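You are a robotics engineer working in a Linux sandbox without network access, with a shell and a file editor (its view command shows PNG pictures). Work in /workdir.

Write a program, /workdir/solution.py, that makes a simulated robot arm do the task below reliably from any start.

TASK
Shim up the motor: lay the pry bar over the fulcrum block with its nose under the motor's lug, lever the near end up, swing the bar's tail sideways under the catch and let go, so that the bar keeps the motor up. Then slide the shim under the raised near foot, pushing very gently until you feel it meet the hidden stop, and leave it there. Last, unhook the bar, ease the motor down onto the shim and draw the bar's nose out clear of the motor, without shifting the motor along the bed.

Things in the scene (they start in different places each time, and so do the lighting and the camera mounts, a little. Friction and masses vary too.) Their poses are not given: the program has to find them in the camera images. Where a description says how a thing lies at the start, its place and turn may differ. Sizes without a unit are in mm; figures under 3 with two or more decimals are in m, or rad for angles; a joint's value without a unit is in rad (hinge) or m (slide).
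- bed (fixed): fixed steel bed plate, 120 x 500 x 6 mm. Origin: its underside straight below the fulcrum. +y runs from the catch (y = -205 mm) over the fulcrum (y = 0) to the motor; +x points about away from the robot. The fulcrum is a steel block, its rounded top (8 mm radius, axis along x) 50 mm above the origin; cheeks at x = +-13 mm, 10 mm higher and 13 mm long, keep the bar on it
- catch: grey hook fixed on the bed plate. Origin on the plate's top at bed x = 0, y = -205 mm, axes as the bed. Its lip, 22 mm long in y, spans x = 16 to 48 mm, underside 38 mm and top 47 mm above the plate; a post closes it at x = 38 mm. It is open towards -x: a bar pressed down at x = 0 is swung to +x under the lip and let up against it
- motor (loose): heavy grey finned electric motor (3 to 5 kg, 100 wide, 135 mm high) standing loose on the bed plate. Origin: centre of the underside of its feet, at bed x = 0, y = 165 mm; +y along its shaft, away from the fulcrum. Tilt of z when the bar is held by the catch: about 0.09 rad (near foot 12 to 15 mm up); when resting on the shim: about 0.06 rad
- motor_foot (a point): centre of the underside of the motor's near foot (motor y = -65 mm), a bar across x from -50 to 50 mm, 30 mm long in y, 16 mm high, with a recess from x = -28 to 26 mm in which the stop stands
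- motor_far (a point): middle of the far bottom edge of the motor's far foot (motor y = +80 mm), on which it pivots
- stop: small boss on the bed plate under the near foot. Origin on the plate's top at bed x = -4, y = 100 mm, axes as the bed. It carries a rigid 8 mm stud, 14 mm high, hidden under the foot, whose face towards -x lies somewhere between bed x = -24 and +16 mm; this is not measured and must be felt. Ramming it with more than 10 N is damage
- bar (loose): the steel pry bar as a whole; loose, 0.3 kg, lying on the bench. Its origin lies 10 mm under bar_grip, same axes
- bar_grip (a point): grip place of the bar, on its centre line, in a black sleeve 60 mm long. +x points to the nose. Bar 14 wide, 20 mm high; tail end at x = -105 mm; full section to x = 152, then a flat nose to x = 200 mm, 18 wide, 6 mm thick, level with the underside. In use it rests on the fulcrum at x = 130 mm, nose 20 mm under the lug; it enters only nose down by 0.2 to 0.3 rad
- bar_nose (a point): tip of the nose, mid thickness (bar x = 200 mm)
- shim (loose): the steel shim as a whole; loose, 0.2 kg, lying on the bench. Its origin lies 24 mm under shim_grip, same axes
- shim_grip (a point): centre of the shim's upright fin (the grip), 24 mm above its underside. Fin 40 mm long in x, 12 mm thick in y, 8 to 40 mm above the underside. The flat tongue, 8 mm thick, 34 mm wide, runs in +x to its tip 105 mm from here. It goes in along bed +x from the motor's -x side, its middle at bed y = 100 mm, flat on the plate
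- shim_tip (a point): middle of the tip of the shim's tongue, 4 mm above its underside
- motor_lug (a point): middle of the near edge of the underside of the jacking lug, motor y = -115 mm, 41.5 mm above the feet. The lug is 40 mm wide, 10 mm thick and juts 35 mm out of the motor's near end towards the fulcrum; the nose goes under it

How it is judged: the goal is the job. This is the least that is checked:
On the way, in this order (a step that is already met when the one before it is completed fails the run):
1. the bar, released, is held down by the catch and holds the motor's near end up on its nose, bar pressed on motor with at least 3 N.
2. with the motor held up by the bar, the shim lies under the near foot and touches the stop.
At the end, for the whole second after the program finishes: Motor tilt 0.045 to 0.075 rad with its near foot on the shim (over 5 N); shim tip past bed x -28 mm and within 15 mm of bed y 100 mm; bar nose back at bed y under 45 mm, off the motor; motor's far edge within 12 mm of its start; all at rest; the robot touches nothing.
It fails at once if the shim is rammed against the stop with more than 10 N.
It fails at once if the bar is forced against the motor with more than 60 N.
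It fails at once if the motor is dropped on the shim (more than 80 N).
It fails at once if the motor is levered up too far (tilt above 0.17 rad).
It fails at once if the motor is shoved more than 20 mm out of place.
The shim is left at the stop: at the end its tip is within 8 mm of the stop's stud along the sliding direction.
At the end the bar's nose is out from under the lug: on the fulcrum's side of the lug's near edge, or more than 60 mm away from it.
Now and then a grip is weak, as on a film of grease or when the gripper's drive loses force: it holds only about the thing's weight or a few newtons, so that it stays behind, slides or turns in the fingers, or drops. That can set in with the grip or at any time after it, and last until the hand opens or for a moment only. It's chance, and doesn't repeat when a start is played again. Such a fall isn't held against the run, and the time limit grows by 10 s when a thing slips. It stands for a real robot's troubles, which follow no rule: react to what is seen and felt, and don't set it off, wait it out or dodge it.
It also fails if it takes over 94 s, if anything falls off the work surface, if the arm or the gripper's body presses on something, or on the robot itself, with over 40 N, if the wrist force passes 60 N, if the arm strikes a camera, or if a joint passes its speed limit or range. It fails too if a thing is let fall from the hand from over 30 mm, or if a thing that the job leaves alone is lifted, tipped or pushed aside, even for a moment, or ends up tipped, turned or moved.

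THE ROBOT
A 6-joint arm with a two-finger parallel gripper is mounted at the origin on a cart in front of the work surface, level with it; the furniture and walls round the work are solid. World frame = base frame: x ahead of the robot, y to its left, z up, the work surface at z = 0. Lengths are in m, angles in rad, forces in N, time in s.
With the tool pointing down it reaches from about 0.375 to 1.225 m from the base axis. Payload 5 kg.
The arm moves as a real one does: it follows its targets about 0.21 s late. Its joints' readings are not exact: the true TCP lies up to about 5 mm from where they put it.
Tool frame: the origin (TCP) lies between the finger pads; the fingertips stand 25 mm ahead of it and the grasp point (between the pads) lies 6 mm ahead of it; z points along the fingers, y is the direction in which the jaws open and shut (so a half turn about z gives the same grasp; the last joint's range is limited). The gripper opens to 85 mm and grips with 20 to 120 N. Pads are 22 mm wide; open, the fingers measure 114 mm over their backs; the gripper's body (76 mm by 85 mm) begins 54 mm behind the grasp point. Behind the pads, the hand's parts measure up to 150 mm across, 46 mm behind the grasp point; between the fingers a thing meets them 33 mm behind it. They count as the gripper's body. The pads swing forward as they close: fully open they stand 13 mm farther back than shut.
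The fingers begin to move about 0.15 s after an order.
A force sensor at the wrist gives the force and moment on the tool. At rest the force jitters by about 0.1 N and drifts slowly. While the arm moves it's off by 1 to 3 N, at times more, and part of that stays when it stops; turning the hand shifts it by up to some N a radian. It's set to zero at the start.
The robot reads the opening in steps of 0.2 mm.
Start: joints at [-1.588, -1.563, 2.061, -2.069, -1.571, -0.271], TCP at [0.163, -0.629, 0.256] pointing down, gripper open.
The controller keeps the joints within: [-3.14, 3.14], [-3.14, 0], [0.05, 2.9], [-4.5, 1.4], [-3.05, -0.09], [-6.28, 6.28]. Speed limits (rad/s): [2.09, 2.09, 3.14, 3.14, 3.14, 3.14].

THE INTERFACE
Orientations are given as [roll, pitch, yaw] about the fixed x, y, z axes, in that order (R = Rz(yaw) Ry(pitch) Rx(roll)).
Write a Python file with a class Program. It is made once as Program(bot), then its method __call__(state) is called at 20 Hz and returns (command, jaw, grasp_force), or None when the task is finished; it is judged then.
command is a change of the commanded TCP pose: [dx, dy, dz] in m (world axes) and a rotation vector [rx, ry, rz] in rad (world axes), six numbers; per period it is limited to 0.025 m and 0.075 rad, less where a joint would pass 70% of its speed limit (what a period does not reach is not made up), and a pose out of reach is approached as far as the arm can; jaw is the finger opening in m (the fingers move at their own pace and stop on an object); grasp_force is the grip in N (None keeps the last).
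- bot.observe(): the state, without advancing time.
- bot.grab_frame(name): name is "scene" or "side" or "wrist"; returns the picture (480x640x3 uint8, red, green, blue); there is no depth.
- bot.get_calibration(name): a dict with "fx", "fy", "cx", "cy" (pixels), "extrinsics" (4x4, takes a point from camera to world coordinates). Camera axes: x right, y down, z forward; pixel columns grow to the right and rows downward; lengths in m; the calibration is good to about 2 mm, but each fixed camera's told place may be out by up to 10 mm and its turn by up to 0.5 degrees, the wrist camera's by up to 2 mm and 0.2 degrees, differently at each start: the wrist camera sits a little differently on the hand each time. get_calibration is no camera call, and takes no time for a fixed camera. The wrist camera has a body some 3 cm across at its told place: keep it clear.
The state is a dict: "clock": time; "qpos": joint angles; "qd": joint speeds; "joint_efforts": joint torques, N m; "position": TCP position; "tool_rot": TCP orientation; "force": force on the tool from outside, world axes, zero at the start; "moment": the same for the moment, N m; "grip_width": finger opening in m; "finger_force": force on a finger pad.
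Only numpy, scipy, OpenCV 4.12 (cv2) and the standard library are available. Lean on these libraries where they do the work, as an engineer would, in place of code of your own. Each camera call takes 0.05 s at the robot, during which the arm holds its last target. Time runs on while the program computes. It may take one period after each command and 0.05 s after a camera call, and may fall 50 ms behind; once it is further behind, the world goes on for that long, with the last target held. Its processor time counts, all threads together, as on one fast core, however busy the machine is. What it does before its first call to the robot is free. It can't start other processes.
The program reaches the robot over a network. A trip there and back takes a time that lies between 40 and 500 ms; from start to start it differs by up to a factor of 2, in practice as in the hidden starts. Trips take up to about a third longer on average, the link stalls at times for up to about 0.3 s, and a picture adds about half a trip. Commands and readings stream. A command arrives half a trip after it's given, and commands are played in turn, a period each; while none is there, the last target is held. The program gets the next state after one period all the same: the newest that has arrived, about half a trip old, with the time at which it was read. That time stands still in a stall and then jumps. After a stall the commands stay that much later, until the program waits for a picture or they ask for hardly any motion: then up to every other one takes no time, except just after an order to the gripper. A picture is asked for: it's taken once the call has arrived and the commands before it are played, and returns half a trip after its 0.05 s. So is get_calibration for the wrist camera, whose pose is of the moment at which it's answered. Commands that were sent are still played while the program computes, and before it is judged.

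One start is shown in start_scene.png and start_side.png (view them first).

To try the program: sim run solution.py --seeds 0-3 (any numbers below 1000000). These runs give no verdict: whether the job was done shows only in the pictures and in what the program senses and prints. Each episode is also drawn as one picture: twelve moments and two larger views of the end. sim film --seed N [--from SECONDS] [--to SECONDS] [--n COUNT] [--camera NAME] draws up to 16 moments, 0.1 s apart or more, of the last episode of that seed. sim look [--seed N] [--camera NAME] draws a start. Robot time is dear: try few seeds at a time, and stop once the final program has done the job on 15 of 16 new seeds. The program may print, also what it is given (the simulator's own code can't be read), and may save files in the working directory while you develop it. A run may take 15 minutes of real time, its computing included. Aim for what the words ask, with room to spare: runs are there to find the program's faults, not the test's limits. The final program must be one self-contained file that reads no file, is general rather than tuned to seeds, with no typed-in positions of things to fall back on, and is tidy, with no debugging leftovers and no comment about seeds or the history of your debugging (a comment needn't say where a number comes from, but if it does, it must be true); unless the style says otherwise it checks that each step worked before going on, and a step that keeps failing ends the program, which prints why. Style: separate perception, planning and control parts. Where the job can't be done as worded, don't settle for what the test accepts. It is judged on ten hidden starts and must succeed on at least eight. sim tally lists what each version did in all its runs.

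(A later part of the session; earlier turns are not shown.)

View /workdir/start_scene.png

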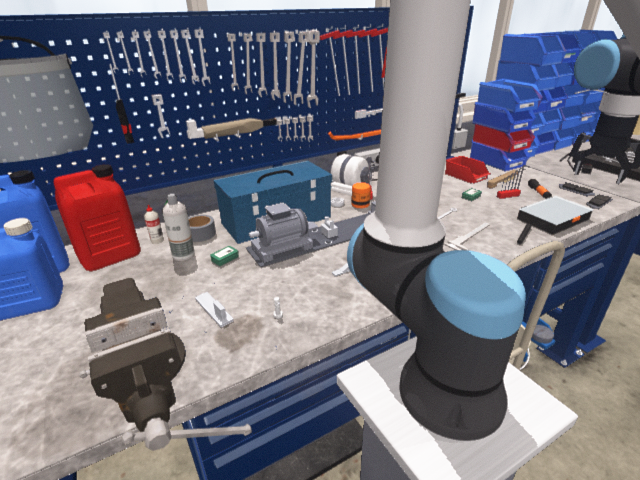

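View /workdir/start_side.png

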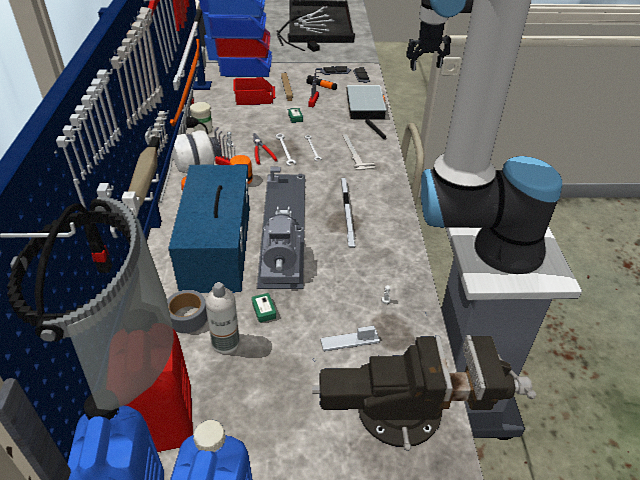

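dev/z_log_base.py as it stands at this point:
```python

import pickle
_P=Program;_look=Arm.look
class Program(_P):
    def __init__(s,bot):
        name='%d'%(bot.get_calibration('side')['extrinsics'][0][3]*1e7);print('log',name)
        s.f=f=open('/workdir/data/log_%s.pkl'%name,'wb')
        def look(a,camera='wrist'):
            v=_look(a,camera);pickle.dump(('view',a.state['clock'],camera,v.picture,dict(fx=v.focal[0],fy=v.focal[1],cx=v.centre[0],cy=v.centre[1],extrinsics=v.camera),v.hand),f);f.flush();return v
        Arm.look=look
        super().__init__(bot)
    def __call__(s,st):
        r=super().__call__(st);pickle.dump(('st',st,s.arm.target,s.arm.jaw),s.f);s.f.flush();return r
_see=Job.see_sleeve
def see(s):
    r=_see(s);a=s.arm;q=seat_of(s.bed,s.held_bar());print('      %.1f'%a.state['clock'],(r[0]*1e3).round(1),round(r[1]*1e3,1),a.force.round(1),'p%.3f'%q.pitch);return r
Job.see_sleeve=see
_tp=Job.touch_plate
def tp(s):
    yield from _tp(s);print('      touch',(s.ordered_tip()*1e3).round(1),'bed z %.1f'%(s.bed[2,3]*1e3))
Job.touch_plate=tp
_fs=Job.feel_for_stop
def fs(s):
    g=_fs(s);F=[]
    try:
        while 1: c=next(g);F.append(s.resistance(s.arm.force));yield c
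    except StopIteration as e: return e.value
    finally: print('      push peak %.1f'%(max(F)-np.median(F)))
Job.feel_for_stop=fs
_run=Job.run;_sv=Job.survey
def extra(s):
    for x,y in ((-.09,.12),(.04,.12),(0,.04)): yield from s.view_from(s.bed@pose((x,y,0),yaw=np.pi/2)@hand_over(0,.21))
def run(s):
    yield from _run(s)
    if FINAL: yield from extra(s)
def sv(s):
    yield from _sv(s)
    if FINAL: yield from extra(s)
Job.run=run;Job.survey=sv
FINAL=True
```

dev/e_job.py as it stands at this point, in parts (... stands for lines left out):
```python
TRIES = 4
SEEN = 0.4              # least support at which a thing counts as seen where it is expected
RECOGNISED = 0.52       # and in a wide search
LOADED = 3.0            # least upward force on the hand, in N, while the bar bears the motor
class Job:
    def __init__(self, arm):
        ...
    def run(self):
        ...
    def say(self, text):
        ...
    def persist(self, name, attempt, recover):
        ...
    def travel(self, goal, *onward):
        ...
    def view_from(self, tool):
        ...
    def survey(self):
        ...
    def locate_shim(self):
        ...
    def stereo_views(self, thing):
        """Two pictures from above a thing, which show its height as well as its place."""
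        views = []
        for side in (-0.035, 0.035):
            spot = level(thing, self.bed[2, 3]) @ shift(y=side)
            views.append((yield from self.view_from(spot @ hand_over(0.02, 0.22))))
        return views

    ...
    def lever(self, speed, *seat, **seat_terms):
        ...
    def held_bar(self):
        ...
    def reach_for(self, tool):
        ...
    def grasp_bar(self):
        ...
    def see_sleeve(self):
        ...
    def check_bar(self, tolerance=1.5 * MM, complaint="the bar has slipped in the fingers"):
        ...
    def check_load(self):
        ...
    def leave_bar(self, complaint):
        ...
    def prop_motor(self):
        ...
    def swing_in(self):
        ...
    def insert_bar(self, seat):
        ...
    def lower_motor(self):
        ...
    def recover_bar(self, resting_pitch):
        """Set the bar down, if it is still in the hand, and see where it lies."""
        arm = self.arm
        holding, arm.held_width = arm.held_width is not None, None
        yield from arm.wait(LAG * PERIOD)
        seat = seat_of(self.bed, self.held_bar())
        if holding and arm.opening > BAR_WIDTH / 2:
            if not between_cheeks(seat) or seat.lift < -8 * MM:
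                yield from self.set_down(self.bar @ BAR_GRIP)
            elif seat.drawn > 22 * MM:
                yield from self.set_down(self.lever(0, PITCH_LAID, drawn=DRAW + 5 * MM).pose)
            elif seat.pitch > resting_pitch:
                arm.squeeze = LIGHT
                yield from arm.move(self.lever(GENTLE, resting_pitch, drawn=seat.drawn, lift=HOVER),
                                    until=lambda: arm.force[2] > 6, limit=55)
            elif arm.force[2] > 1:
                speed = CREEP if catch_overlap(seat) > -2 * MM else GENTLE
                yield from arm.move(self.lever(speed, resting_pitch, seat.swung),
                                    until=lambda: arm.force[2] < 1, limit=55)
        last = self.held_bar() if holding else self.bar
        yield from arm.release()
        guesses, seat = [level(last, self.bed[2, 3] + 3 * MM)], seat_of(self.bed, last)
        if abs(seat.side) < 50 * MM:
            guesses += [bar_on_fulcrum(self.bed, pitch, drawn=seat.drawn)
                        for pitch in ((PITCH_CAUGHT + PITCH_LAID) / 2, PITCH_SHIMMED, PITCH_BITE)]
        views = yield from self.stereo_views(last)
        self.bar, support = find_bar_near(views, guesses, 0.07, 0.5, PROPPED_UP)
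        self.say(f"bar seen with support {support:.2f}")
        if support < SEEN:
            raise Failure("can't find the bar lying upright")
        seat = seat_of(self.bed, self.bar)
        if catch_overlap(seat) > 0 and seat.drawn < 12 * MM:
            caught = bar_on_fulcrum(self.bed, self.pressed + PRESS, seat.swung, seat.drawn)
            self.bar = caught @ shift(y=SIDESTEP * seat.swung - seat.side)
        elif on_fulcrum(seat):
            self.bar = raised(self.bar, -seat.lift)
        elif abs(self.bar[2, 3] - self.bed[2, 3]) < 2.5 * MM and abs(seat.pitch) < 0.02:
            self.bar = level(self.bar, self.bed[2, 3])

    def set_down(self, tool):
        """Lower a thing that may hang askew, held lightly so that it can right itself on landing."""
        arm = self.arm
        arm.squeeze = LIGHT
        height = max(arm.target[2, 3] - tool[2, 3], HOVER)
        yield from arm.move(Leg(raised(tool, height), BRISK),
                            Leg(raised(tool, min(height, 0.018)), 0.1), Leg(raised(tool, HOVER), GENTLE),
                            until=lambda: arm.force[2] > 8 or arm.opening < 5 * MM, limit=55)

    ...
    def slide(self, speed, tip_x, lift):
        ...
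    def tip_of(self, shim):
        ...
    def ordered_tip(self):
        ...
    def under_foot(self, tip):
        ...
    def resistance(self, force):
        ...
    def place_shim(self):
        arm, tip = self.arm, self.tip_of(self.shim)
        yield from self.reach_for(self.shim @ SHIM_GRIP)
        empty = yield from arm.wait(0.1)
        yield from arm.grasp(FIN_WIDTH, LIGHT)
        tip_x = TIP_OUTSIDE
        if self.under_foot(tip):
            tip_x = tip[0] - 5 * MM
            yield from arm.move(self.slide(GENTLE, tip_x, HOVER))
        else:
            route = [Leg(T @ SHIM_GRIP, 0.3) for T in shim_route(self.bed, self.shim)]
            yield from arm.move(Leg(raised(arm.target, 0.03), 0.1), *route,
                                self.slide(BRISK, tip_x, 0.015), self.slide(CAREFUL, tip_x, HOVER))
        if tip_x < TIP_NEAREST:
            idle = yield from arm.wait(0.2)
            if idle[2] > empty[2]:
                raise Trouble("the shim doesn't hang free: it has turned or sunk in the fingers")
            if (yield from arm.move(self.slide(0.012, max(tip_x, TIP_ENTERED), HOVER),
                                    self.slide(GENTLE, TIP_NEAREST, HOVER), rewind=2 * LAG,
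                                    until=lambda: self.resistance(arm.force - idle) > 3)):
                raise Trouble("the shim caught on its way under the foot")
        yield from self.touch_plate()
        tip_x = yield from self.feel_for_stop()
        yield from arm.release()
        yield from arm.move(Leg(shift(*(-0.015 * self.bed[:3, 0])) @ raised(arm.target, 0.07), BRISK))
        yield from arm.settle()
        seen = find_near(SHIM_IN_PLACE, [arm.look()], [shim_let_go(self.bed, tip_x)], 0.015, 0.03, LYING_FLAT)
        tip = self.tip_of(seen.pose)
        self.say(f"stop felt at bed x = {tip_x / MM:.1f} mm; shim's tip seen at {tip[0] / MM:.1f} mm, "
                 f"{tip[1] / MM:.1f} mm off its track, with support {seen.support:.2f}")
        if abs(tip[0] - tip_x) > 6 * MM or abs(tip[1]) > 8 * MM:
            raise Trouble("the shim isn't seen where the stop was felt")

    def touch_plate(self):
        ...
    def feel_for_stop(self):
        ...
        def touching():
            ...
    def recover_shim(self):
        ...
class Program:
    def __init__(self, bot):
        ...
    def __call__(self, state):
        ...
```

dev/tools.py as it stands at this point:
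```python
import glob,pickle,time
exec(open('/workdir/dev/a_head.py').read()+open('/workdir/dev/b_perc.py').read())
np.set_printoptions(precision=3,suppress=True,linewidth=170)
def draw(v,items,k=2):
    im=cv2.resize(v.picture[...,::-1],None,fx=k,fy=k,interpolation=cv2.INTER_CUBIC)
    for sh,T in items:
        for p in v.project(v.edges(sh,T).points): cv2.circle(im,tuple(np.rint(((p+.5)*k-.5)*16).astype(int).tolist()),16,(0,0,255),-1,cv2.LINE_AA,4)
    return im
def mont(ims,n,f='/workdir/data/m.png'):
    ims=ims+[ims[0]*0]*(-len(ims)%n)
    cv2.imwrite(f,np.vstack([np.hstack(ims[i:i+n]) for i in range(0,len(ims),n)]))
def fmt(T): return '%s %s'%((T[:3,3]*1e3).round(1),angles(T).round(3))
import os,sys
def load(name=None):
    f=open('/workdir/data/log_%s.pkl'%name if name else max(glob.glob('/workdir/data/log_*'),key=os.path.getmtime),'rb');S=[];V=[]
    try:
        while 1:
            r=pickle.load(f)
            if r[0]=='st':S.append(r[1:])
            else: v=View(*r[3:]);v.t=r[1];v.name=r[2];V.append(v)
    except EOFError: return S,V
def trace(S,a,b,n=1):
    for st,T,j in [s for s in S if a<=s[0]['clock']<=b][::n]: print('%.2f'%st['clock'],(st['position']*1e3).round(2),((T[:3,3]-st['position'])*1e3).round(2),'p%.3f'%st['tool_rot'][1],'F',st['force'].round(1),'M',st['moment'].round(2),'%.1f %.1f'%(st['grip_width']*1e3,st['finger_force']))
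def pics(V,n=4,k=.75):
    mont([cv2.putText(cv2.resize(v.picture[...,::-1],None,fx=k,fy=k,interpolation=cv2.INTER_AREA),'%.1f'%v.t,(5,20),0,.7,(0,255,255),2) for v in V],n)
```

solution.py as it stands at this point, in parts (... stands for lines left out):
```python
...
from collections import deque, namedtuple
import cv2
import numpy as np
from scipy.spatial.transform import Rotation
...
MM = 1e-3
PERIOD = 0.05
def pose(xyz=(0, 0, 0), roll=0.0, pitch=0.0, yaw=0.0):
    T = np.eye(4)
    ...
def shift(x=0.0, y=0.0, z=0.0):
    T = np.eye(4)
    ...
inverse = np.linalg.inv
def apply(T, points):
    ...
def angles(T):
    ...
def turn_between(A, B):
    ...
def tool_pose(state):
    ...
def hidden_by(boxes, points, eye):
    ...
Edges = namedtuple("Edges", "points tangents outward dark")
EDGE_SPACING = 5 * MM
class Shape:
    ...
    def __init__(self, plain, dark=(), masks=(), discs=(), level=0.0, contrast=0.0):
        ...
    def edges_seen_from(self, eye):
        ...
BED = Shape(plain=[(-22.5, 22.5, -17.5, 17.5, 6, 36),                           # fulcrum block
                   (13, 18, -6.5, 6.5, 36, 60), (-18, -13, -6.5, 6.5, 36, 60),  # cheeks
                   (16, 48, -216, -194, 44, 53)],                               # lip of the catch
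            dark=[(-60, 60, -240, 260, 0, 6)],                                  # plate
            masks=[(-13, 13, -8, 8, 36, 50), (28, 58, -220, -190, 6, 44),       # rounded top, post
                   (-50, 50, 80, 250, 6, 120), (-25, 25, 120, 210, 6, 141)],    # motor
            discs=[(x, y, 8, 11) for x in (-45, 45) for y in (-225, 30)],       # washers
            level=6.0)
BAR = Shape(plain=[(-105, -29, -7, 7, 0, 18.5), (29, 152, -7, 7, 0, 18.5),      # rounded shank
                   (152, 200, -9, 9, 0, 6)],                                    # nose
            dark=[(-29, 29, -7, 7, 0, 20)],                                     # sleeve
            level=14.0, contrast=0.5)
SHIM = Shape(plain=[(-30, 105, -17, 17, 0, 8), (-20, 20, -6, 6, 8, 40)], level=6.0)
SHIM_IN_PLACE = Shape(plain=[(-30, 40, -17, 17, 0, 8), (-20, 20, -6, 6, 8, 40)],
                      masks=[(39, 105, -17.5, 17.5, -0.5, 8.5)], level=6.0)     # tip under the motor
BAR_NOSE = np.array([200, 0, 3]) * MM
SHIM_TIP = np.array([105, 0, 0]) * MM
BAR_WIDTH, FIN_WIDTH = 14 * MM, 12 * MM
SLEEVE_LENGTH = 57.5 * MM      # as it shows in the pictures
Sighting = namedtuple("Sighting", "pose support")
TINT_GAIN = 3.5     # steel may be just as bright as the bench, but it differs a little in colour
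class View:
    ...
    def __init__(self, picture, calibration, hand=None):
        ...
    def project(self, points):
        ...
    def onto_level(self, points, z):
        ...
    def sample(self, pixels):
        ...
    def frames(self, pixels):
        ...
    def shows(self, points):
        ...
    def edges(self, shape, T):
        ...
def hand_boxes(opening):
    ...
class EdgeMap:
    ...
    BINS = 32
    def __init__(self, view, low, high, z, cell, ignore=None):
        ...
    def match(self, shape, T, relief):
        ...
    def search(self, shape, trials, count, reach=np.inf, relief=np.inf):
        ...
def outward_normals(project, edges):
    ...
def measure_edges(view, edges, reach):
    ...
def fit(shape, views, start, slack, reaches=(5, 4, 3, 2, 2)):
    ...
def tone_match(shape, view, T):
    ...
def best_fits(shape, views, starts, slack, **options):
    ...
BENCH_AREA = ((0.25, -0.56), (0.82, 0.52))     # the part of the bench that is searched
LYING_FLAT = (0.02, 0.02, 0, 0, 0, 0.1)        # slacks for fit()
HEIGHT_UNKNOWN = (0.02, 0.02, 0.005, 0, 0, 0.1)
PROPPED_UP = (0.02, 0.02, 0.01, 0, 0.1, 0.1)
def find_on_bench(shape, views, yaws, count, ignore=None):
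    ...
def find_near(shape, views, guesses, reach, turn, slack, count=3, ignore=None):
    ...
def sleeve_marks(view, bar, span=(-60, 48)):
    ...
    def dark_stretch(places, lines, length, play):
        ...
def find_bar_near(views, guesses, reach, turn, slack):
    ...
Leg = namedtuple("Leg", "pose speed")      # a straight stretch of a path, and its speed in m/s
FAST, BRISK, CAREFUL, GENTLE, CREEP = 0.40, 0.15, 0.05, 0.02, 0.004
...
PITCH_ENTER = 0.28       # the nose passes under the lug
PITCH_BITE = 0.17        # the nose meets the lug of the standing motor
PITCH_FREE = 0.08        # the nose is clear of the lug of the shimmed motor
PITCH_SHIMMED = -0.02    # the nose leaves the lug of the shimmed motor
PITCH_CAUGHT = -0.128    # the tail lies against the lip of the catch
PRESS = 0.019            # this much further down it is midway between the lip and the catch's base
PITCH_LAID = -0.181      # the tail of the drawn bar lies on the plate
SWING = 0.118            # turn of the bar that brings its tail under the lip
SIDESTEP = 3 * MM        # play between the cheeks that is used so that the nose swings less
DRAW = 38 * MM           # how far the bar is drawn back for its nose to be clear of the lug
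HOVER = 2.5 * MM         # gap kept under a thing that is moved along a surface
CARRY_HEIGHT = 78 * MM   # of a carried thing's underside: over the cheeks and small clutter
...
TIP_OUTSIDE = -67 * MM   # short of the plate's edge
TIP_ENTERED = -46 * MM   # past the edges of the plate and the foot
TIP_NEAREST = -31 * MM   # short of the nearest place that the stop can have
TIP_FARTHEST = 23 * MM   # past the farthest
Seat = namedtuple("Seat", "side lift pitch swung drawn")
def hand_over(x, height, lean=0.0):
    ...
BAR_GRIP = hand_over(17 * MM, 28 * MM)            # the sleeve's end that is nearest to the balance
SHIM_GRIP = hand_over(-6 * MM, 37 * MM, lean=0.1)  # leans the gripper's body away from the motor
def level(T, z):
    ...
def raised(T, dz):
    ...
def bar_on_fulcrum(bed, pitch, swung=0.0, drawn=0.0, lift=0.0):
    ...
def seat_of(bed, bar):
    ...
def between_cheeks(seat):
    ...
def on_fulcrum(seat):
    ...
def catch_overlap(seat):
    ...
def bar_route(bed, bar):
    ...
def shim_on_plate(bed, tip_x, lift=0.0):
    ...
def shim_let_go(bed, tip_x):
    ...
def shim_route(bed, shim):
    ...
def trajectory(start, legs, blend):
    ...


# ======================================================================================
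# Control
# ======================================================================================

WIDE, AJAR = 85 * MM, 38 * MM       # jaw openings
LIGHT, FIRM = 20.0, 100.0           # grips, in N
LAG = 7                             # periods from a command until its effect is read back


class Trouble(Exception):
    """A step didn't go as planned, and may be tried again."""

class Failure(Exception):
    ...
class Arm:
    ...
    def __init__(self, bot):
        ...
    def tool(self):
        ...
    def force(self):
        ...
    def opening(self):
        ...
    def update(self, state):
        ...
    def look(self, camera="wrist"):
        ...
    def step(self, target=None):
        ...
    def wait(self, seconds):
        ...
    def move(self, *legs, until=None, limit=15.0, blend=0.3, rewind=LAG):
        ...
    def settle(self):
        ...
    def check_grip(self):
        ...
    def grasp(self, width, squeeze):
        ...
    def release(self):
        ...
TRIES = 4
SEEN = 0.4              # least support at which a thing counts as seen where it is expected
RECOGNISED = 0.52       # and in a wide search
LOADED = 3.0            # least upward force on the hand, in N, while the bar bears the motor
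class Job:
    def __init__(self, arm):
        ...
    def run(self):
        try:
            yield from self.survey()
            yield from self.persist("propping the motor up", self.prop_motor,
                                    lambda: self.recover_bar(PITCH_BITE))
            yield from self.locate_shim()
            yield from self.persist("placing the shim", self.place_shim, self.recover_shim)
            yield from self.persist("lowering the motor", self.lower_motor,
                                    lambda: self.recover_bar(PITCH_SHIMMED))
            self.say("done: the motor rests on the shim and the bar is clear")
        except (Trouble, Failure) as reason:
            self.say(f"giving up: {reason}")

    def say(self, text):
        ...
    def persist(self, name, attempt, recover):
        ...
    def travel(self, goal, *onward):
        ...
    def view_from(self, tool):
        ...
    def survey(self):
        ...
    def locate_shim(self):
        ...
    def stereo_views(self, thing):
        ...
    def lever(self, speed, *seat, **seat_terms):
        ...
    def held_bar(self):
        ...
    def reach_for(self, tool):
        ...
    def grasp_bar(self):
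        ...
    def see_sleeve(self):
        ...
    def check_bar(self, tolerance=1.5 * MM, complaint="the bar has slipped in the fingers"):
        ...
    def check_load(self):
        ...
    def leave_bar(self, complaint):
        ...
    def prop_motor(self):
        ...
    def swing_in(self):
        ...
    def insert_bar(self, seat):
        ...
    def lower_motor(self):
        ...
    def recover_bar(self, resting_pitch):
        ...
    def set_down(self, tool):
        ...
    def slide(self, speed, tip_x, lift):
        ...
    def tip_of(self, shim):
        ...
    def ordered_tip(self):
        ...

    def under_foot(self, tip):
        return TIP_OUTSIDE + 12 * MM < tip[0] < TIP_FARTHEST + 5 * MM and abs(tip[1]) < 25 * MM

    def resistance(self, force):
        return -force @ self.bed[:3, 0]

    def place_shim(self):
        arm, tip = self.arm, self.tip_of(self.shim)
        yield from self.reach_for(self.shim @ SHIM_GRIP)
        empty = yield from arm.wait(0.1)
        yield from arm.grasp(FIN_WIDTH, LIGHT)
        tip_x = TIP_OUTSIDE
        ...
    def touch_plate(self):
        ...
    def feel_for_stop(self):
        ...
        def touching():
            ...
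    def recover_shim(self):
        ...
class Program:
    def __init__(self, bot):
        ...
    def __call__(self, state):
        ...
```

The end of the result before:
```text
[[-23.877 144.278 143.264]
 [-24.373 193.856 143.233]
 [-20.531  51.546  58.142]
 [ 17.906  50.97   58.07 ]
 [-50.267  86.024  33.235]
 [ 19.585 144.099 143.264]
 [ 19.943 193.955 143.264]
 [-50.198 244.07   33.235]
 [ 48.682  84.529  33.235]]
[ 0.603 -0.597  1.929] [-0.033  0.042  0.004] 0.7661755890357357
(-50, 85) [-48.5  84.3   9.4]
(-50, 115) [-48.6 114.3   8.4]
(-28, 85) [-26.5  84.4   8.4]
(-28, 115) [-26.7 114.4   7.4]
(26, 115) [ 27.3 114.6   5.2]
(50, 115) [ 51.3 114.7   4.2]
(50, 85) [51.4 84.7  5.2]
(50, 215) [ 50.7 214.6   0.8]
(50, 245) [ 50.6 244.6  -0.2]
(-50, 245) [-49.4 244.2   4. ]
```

```bash
cd /workdir; sed -i 's/^FINAL=True/FINAL=False/' dev/z_log_base.py; cat >> dev/z_log_base.py <<'E'
_L=Program
class Program(_L):
    def __init__(s,bot):
        s.todo=list(FAULTS.get('%d'%(bot.get_calibration('side')['extrinsics'][0][3]*1e7),[]));s.t0=None;s.empty=0
        for name in {f[0] for f in s.todo}:
            def wrap(j,*a,_f=getattr(Job,name),_n=name):
                if s.todo and s.todo[0][0]==_n and s.t0 is None: s.t0=j.arm.state['clock']+s.todo[0][1]
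                return _f(j,*a)
            setattr(Job,name,wrap)
        super().__init__(bot)
    def __call__(s,st):
        on=s.t0 is not None and st['clock']>s.t0
        if on:
            n,_,mode=s.todo[0];w=.0117 if n in('place_shim','feel_for_stop') else .0137
            s.empty=s.empty+1 if st['finger_force']==0 or s.empty>5 else 0
            if mode!='drive': st=dict(st,finger_force=s.arm.squeeze,grip_width=min(st['grip_width'],w) if s.arm.jaw<.03 else st['grip_width'])
        r=super().__call__(st)
        if on and r is not None:
            if r[1]>.03: print('      injected',s.todo.pop(0),'at %.1f'%s.t0);s.t0=None;s.empty=0
            elif mode=='drop':
                if st['clock']<s.t0+.4: r=(r[0],w+.001,r[2])
            elif mode=='moment':
                if st['clock']<s.t0+.25: r=(r[0],w,r[2])
            elif s.empty<=5: r=(r[0],w,r[2])
        return r
E
cat > dev/inj <<'E'
cd /workdir; cp dev/z_log_base.py dev/z_log.py
echo "N=dict(enumerate('5628638 5805577 5867434 5623885 5693900 5893129 5640703 5636844'.split()));FAULTS={N[k]:v for k,v in $1.items()}" >> dev/z_log.py; bash dev/mk
E
bash dev/inj "{0:[('insert_bar',1.7,'drop')],1:[('swing_in',.2,'grease'),('feel_for_stop',2,'grease')],4:[('place_shim',3.8,'drop')],7:[('lower_motor',4.2,'grease')]}"; sim run dev/logged.py --seeds 0,1,4,7
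```

```text
seed 0: ran (15.22 s, 1.18 s of it while the program computed)
  peaks (forces smoothed over 0.04 s; joint_speed as a share of its limit): {'wrist_N': 15.74, 'joint_speed': 0.34}
  printed:
    log 5628638
      4.4 s  bed seen with support 0.70, bar with 0.72
          7.3 [-30.5  27. ] 0.8 [1.  1.2 2.1] p0.000
          8.2 [-30.5  27. ] 0.8 [-0.1  0.1 -2.9] p-0.000
      9.8 s  trouble in propping the motor up: the fingers are empty
          injected ('insert_bar', 1.7, 'drop') at 9.0
     13.4 s  bar seen with support 0.07
     13.4 s  giving up: can't find the bar lying upright
seed 1: ran (64.53 s, 0.9 s of it while the program computed)
  peaks (forces smoothed over 0.04 s; joint_speed as a share of its limit): {'wrist_N': 21.95, 'joint_speed': 0.48}
  printed:
    log 5805577
      4.9 s  bed seen with support 0.79, bar with 0.61
          7.9 [-29.5  27. ] -1.1 [-2.3  0.7  4.3] p0.000
          8.8 [-29.5  27. ] -1.2 [ 0.   0.1 -3.1] p-0.000
          10.8 [-29.5  27. ] -1.2 [-0.1  0.3 -3. ] p-0.000
          12.8 [-29.5  27. ] -1.2 [ 0.1  0.2 -2.8] p0.280
          14.9 [-29.8  27. ] -1.4 [  0.3 -15.9   9.2] p-0.141
          17.1 [-29.8  27.2] -1.7 [-3.8 -7.   9. ] p-0.145
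          injected ('swing_in', 0.2, 'grease') at 15.1
          19.1 [-30.2  27. ] -1.8 [ 0.1 -0.2 -0. ] p-0.129
     20.2 s  the catch holds the bar, and the bar holds the motor up
     23.0 s  shim seen with support 0.74
          touch [-31.   -0.    0.4] bed z 1.9
          push peak 3.7
          injected ('feel_for_stop', 2, 'grease') at 35.6
     49.9 s  stop felt at bed x = -8.0 mm; shim's tip seen at -8.1 mm, -0.7 mm off its track, with support 0.69
          54.3 [-28.8  28. ] -1.7 [-2.2 -0.9  2.6] p-0.126
          55.3 [-28.8  28. ] -1.6 [-1.3 -7.6  8.5] p-0.143
          58.7 [-29.  28.] -1.4 [ 0.1  1.1 -1. ] p0.079
          61.1 [-28.8  28. ] -1.4 [-0.2 -0.1 -2.7] p-0.178
          61.8 [-29.   27.8] -1.4 [-0.1 -0.1  0.2] p-0.181
     63.1 s  done: the motor rests on the shim and the bar is clear
seed 4: ran (78.98 s, 1.06 s of it while the program computed)
  peaks (forces smoothed over 0.04 s; joint_speed as a share of its limit): {'wrist_N': 42.47, 'joint_speed': 0.5}
  printed:
    log 5693900
      4.7 s  bed seen with support 0.75, bar with 0.70
          7.6 [-30.2  27. ] 0.1 [0.9 1.1 2.1] p0.000
          8.5 [-30.2  27. ] 0.1 [-0.3  0.1 -3.1] p-0.000
          10.5 [-30.2  27. ] 0.2 [-0.  0. -3.] p-0.000
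          12.6 [-30.2  27. ] 0.1 [ 0.1  0.2 -3. ] p0.280
          14.7 [-30.2  27. ] -0.1 [ -7.2 -22.7  12.6] p-0.140
          16.9 [-30.2  27. ] -0.2 [ -9.6 -14.7  10.7] p-0.144
          18.8 [-31.5  26.2] -0.3 [-0.  0.  0.] p-0.133
     20.0 s  the catch holds the bar, and the bar holds the motor up
     22.3 s  shim seen with support 0.81
     26.9 s  trouble in placing the shim: the fingers are empty
          injected ('place_shim', 3.8, 'drop') at 26.1
     29.8 s  shim seen with support 0.82
     35.8 s  trouble in placing the shim: the shim doesn't hang free: it has turned or sunk in the fingers
     39.6 s  shim seen with support 0.82
          touch [-31.    0.    0.8] bed z -1.3
          push peak 3.8
     64.1 s  stop felt at bed x = -10.7 mm; shim's tip seen at -10.0 mm, 0.9 mm off its track, with support 0.79
          68.3 [-29.2  28. ] -0.2 [-0.4 -0.3  0.9] p-0.129
          69.3 [-29.2  28. ] -0.2 [ -4.7 -15.4  11.7] p-0.144
          73.2 [-29.2  28. ] -0.0 [1.6 3.  0.9] p0.079
          75.9 [-29.2  28. ] -0.0 [ 0.   0.1 -2.7] p-0.178
          76.4 [-29.5  27.8] 0.1 [-0.1  0.   0.2] p-0.181
     77.6 s  done: the motor rests on the shim and the bar is clear
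seed 7: ran (66.61 s, 0.99 s of it while the program computed)
  peaks (forces smoothed over 0.04 s; joint_speed as a share of its limit): {'wrist_N': 28.48, 'joint_speed': 0.53}
  printed:
    log 5636844
      4.8 s  bed seen with support 0.81, bar with 0.68
          7.9 [-30.  27.] -0.4 [1.3 0.3 0.8] p0.000
          8.8 [-30.  27.] -0.4 [ 0.   0.  -2.9] p-0.000
          10.4 [-30.  27.] -0.4 [ 0.1 -0.  -2.9] p-0.000
          12.9 [-30.  27.] -0.5 [-0.1  0.1 -2.9] p0.280
          15.1 [-30.  27.] -0.7 [ -4.9 -22.8  13.9] p-0.139
          17.3 [-30.2  27. ] -0.7 [ -8.  -14.4  11.4] p-0.144
          19.2 [-31.2  26.2] -0.9 [ 0.1 -0.3 -0.1] p-0.133
     20.4 s  the catch holds the bar, and the bar holds the motor up
     23.0 s  shim seen with support 0.70
          touch [-31.    0.    0.6] bed z 1.2
          push peak 3.7
     51.8 s  stop felt at bed x = -2.9 mm; shim's tip seen at -2.9 mm, 0.6 mm off its track, with support 0.67
          56.2 [-29.  28.] -0.7 [ 0.3 -0.1 -0.9] p-0.129
          57.3 [-29.  28.] -0.6 [ -2.5 -14.4  12.3] p-0.145
          61.0 [-29.5  27.8] -0.5 [ 0.1  0.7 -2.1] p0.080
          63.4 [-29.8  27.8] -0.4 [ 0.4 -0.3 -3. ] p-0.178
          injected ('lower_motor', 4.2, 'grease') at 56.0
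          64.0 [-29.8  27.2] -0.3 [-0.1 -0.1  0.1] p-0.181
     65.2 s  done: the motor rests on the shim and the bar is clear
seed 0 drawn, picture: /workdir/pics/film_92_0.png
seed 1 drawn, picture: /workdir/pics/film_92_1.png
seed 4 drawn, picture: /workdir/pics/film_92_4.png
seed 7 drawn, picture: /workdir/pics/film_92_7.png
4 run
```

```bash
cd /workdir; cp data/log_5628638.pkl data/log_drop1.pkl; python3 -c "
exec(open('dev/t3.py').read())
S,V=load('5628638');W=V[-2:];S,V=load('5693900');trace(S,32,37.5,3);pics(W+[v for v in V if 29<v.t<40],2,1.3)
S,V=load('5636844');trace(S,57,58,10);S,V=load('5805577');trace(S,40,41,10)"
```

View /workdir/data/m.png

```text
32.03 [471.08 224.61  35.73] [ 0.01  0.   -0.05] p0.100 F [0.3 0.3 0.1] M [0.02 0.2  0.  ] 38.0 0.0
32.18 [471.08 224.61  35.69] [ 0.   -0.    0.03] p0.100 F [0.3 0.4 0. ] M [0.03 0.2  0.  ] 19.8 0.0
32.33 [471.09 224.59  35.68] [-0.    0.02  0.16] p0.100 F [-0.3 -2.2  1.2] M [-0.62  0.36 -0.08] 14.1 1.0
32.48 [471.14 224.56  35.77] [-0.06  0.05  0.07] p0.100 F [ 0.8  0.1 -0.7] M [-0.05  0.02  0.  ] 11.7 19.9
32.63 [471.06 224.59  35.78] [0.02 0.01 0.06] p0.100 F [ 0.5  0.4 -1.3] M [ 0.01  0.12 -0.01] 11.7 19.8
32.78 [471.04 224.6   35.78] [0.05 0.01 2.56] p0.100 F [ 0.5  0.3 -1.4] M [0.04 0.15 0.  ] 11.7 19.8
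32.93 [470.93 224.59  35.99] [ 0.15  0.02 12.35] p0.100 F [-0.1  0.1 -2.5] M [ 0.03  0.33 -0.  ] 11.7 19.7
33.08 [470.84 224.57  39.41] [ 0.24  0.04 28.93] p0.099 F [-0.3  0.1 -2.4] M [0.04 0.33 0.  ] 11.7 19.7
33.23 [470.87 224.57  49.27] [-0.48 -0.93 47.51] p0.099 F [ 0.2 -0.1 -2.6] M [ 0.03  0.33 -0.01] 11.7 19.7
33.38 [471.05 224.57  67.51] [ -3.91 -18.97  45.69] p0.099 F [ 0.3 -0.  -2.4] M [0.06 0.32 0.01] 11.7 19.7
33.53 [470.43 220.62  92.84] [ -8.53 -54.41  20.84] p0.100 F [-0.4  2.5 -2. ] M [0.21 0.27 0.02] 11.7 19.7
33.67 [467.63 203.42 107.14] [-11.09 -81.89   6.53] p0.100 F [ 1.2  2.7 -0.6] M [0.27 0.3  0.04] 11.7 19.7
33.83 [463.04 166.7  112.33] [-11.87 -89.85   1.35] p0.100 F [ 0.9  2.5 -2.6] M [0.13 0.31 0.01] 11.7 19.7
33.84 [462.78 164.46 112.44] [ -13.4  -102.51    1.23] p0.100 F [ 1.9  2.6 -2.1] M [0.13 0.31 0.02] 11.7 19.7
34.13 [454.58 101.22 113.6 ] [ -5.2  -39.27   0.08] p0.100 F [-0.4 -0.5 -2.6] M [-0.13  0.36 -0.01] 11.7 19.7
34.28 [452.22  83.81 113.57] [ -8.21 -66.53   0.11] p0.100 F [-0.5 -0.9 -2.3] M [-0.04  0.33 -0.  ] 11.7 19.7
34.43 [449.82  64.22 113.56] [ -8.38 -79.27  -6.05] p0.100 F [-0.3  1.3 -3.6] M [0.29 0.31 0.03] 11.7 19.7
34.58 [446.5   32.48 113.3 ] [ -2.66 -57.79 -22.96] p0.100 F [ 1.3 -0.  -0.3] M [ 0.06  0.3  -0.  ] 11.7 19.7
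34.73 [443.67   0.26 108.84] [  4.54 -26.09 -39.78] p0.100 F [-0.6 -0.5 -1.4] M [-0.15  0.3  -0.02] 11.5 21.4
34.88 [444.02 -17.15  97.  ] [  6.55  -8.97 -42.91] p0.100 F [-0.1 -1.4 -1.8] M [-0.11  0.33 -0.01] 11.5 21.4
35.02 [446.81 -23.64  78.66] [  4.07  -2.51 -31.84] p0.100 F [ 0.4  0.2 -1.9] M [-0.   0.3 -0. ] 11.5 21.4
35.18 [449.44 -25.58  61.41] [  1.44  -0.57 -17.19] p0.100 F [-3.4  0.8  2.8] M [0.14 0.75 0.03] 11.5 22.3
35.33 [450.38 -25.97  51.12] [ 0.49 -0.18 -6.94] p0.099 F [-2.7  0.5  1.1] M [0.12 0.64 0.01] 11.5 22.1
35.48 [450.64 -26.06  46.25] [ 0.24 -0.09 -2.07] p0.100 F [-2.7  1.   2.1] M [0.13 0.62 0.02] 11.5 22.0
35.63 [450.72 -26.1   44.65] [ 0.16 -0.06 -0.47] p0.100 F [-2.2  0.9  1.9] M [0.11 0.55 0.01] 11.5 22.0
35.77 [450.75 -26.11  44.26] [ 0.13 -0.05 -0.08] p0.100 F [-2.4  1.   2.1] M [0.11 0.59 0.02] 11.5 22.0
35.93 [450.75 -26.11  44.15] [ 0.13 -0.05  0.03] p0.100 F [-2.6  0.8  2. ] M [0.12 0.65 0.02] 11.5 22.0
36.08 [450.75 -26.11  44.12] [ 0.13 -0.05  0.06] p0.100 F [-2.7  0.8  2.2] M [0.13 0.64 0.02] 11.5 22.0
36.23 [450.75 -26.11  44.12] [-3.1   0.34 -0.01] p0.100 F [-2.7  1.   2.1] M [0.12 0.65 0.02] 11.5 22.0
36.38 [450.58 -26.17  44.24] [-8.88  1.12 -1.32] p0.100 F [1.9 0.5 0.2] M [ 0.03 -0.41  0.03] 11.5 21.7
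36.53 [447.45 -25.82  44.06] [-8.49  1.1  -3.71] p0.101 F [1.6 0.4 0.6] M [-0.01 -0.5   0.  ] 11.5 21.7
36.67 [442.92 -25.28  42.95] [-3.96  0.56 -4.41] p0.101 F [1.3 0.1 0.9] M [-0.02 -0.45 -0.  ] 11.5 21.8
36.83 [440.99 -25.15  41.43] [0.7  0.1  1.48] p0.103 F [-8.1 11.5 44. ] M [2.9  1.24 0.25] 11.5 28.3
36.98 [441.1  -25.08  41.1 ] [0.6  0.03 1.81] p0.103 F [3.7 0.6 2.4] M [ 0.18 -0.78  0.04] 11.5 22.7
37.12 [441.05 -24.97  41.93] [ 0.65 -0.08  0.99] p0.100 F [ 0.3  0.1 -2.3] M [0.06 0.32 0.01] 11.5 22.0
37.27 [441.4  -24.98  42.54] [ 0.3  -0.07  0.37] p0.100 F [ 0.1  0.5 -2.1] M [0.05 0.3  0.  ] 11.5 22.0
37.27 [441.4  -24.98  42.54] [ 0.3  -0.07  0.37] p0.100 F [ 0.1  0.5 -2.1] M [0.05 0.3  0.  ] 11.5 22.0
57.09 [ 626.68 -174.42   64.66] [-0.97  1.62 -1.34] p0.144 F [ -2.6 -13.5  12.1] M [-3.57  0.75  0.3 ] 13.7 100.0
57.75 [ 626.5  -174.41   64.52] [-5.16  1.76 -1.21] p0.145 F [ -1.8 -14.7  11.4] M [-3.96  0.55  0.29] 13.7 100.0
40.03 [477.74  53.69  45.18] [0.76 0.04 0.11] p0.100 F [-0.5  0.1 -1.9] M [-0.04  0.32  0.01] 11.7 20.0
40.53 [478.77  53.82  45.18] [0.82 0.04 0.11] p0.100 F [-0.8  0.3 -1.9] M [-0.03  0.33  0.  ] 11.7 20.0
```

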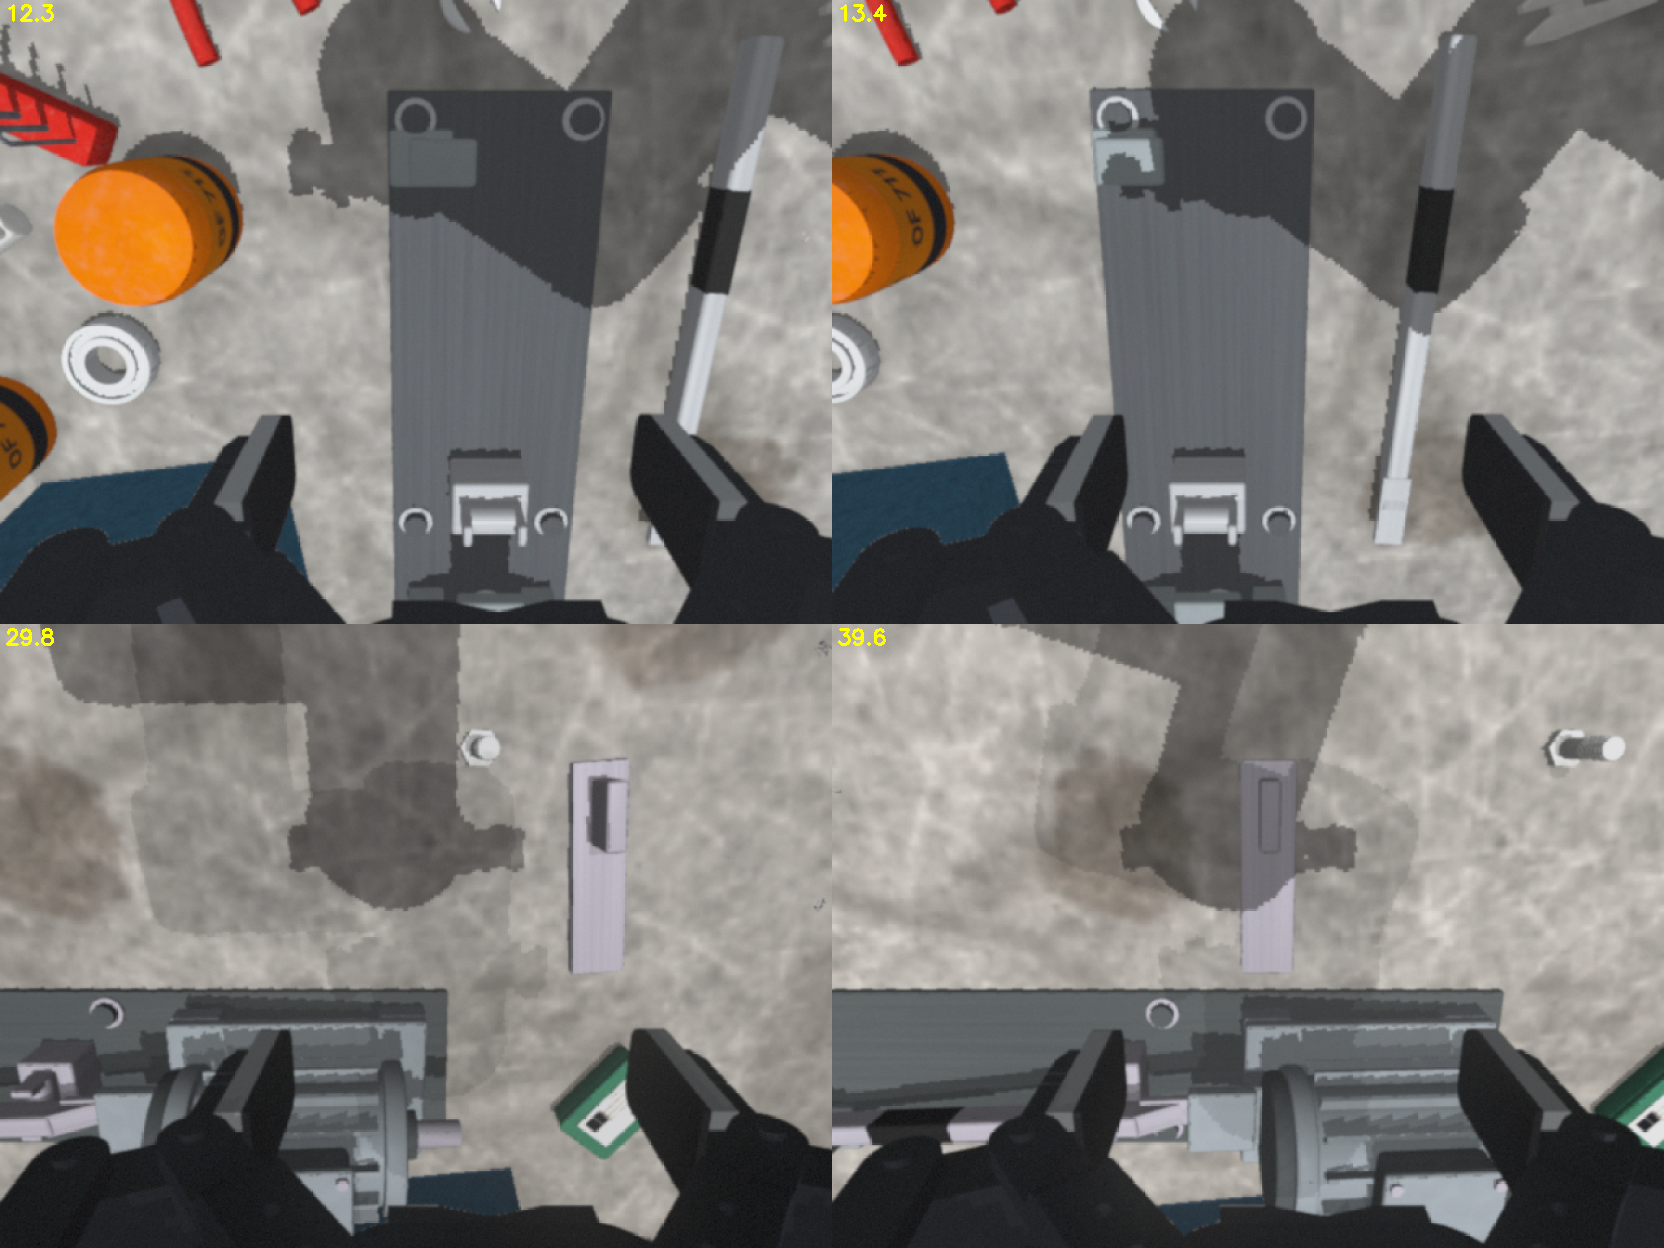

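```bash
cd /workdir; python3 - <<'E'
exec(open('/workdir/dev/ed.py').read())
s=open('dev/e_job.py').read();a=s.index("        guesses, seat = [level(last");b=s.index("        seat = seat_of(self.bed, self.bar)\n        if catch_overlap(seat) > 0")
s=s[:a]+'''        yield from self.locate_bar([last, self.bar])

    def locate_bar(self, places):
        """Look for the bar round each of the places in turn, lying flat or across the fulcrum."""
        for place in places:
            guesses, seat = [level(place, self.bed[2, 3] + 3 * MM)], seat_of(self.bed, place)
            if abs(seat.side) < 60 * MM:
                guesses += [bar_on_fulcrum(self.bed, pitch, drawn=seat.drawn)
                            for pitch in ((PITCH_CAUGHT + PITCH_LAID) / 2, PITCH_SHIMMED, PITCH_BITE)]
            views = yield from self.stereo_views(place)
            bar, support = find_bar_near(views, guesses, 0.12, 0.5, PROPPED_UP)
            self.say(f"bar seen with support {support:.2f}")
            if support > SEEN:
                break
        else:
            raise Failure("can't find the bar lying upright")
        self.bar = bar
'''+s[b:]
open('dev/e_job.py','w').write(s)
ed('e_job','''        height = max(arm.target[2, 3] - tool[2, 3], HOVER)''','''        gap = 6 * MM        # in case it has sunk in the fingers
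        height = max(arm.target[2, 3] - tool[2, 3], gap)''',"raised(tool, HOVER)","raised(tool, gap)","for side in (-0.035, 0.035)","for side in (0.035, -0.035)",
"arm.grasp(FIN_WIDTH, LIGHT)","arm.grasp(FIN_WIDTH, LIGHT if self.under_foot(tip) else MEDIUM)",
'''*route,
                                self.slide(BRISK, tip_x, 0.015), self.slide(CAREFUL, tip_x, HOVER))''','''*route, self.slide(BRISK, tip_x, HOVER))
            arm.squeeze = LIGHT''')
ed('d_ctrl',"LIGHT, FIRM = 20.0, 100.0           #","LIGHT, MEDIUM, FIRM = 20, 40, 100   #")
ed('z_log_base',"w=.0117 if n in('place_shim','feel_for_stop') else .0137","w=.0117 if n in('place_shim','feel_for_stop') else .01395\n            s.dw=getattr(s,'dw',0)+(2e-6*np.clip(st['finger_force']-1.3,-3,3) if st['clock']>s.t0+.3 else 0);w+=s.dw","s.t0=None;s.empty=0\n            elif","s.t0=None;s.empty=0;s.dw=0\n            elif")
E
python3 -c "
exec(open('dev/t3.py').read())
import glob
for f in sorted(glob.glob('data/log_*')):
    S,V=load(f[9:-4]);F=np.array([s[0]['finger_force'] for s in S]);t=[s[0]['clock'] for s in S]
    print(f,[(round(t[i],1),round(F[i-1],1),round(F[i],1)) for i in range(8,len(F)-4) if abs(F[i]-F[i-1])>.4 and np.ptp(F[i-6:i])<.3 and F[i+3]>10 and np.linalg.norm(S[i][0]['force'])<5])
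" | sed 's/np.float64//g'
```

```text
data/log_5623885.pkl [(11.8, (0.0), (0.7)), (30.2, (0.0), (0.7)), (72.0, (102.6), (101.8))]
data/log_5628638.pkl [(6.8, (0.0), (0.7)), (9.0, (97.7), (100.0))]
data/log_5636844.pkl [(7.3, (0.0), (1.5)), (25.4, (0.3), (19.8)), (55.7, (0.0), (0.7))]
data/log_5640703.pkl [(7.2, (0.0), (1.0)), (8.5, (97.6), (96.8)), (15.3, (0.0), (0.5)), (26.7, (98.9), (98.4)), (33.2, (0.0), (0.6)), (68.7, (0.0), (8.9))]
data/log_5693900.pkl [(7.1, (0.0), (0.5)), (24.6, (0.0), (1.0)), (32.3, (0.0), (1.0)), (34.7, (19.4), (21.4)), (42.0, (0.0), (0.9)), (48.8, (19.8), (20.5)), (49.1, (20.3), (19.7)), (67.8, (0.0), (0.6))]
data/log_5805577.pkl [(7.4, (0.0), (1.1)), (25.3, (0.0), (0.4)), (48.2, (20.0), (14.3)), (53.9, (0.0), (19.6))]
data/log_5867434.pkl [(7.2, (0.0), (1.0)), (13.8, (98.0), (98.4)), (59.0, (0.0), (2.0)), (63.4, (102.2), (101.7))]
data/log_5893129.pkl [(7.2, (0.0), (0.4)), (24.5, (0.0), (0.9)), (60.2, (0.0), (14.1))]
data/log_baroff.pkl [(7.2, (0.0), (1.0)), (8.5, (97.6), (96.8)), (15.3, (0.0), (0.5)), (26.7, (98.9), (98.4)), (33.2, (0.0), (0.6)), (68.7, (0.0), (8.9))]
data/log_drop1.pkl [(6.8, (0.0), (0.7)), (9.0, (97.7), (100.0))]
data/log_good1.pkl [(6.3, (0.0), (0.8)), (26.9, (0.0), (19.4)), (49.5, (0.0), (12.3)), (54.5, (102.2), (101.8))]
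data/log_shadow.pkl [(7.1, (0.0), (0.6))]
data/log_tilt.pkl [(16.2, (0.0), (0.8)), (60.8, (0.0), (1.9))]
data/log_weak1.pkl [(6.6, (0.0), (0.7)), (27.1, (3.4), (10.9)), (31.8, (19.5), (17.6)), (33.2, (21.8), (22.4))]
```

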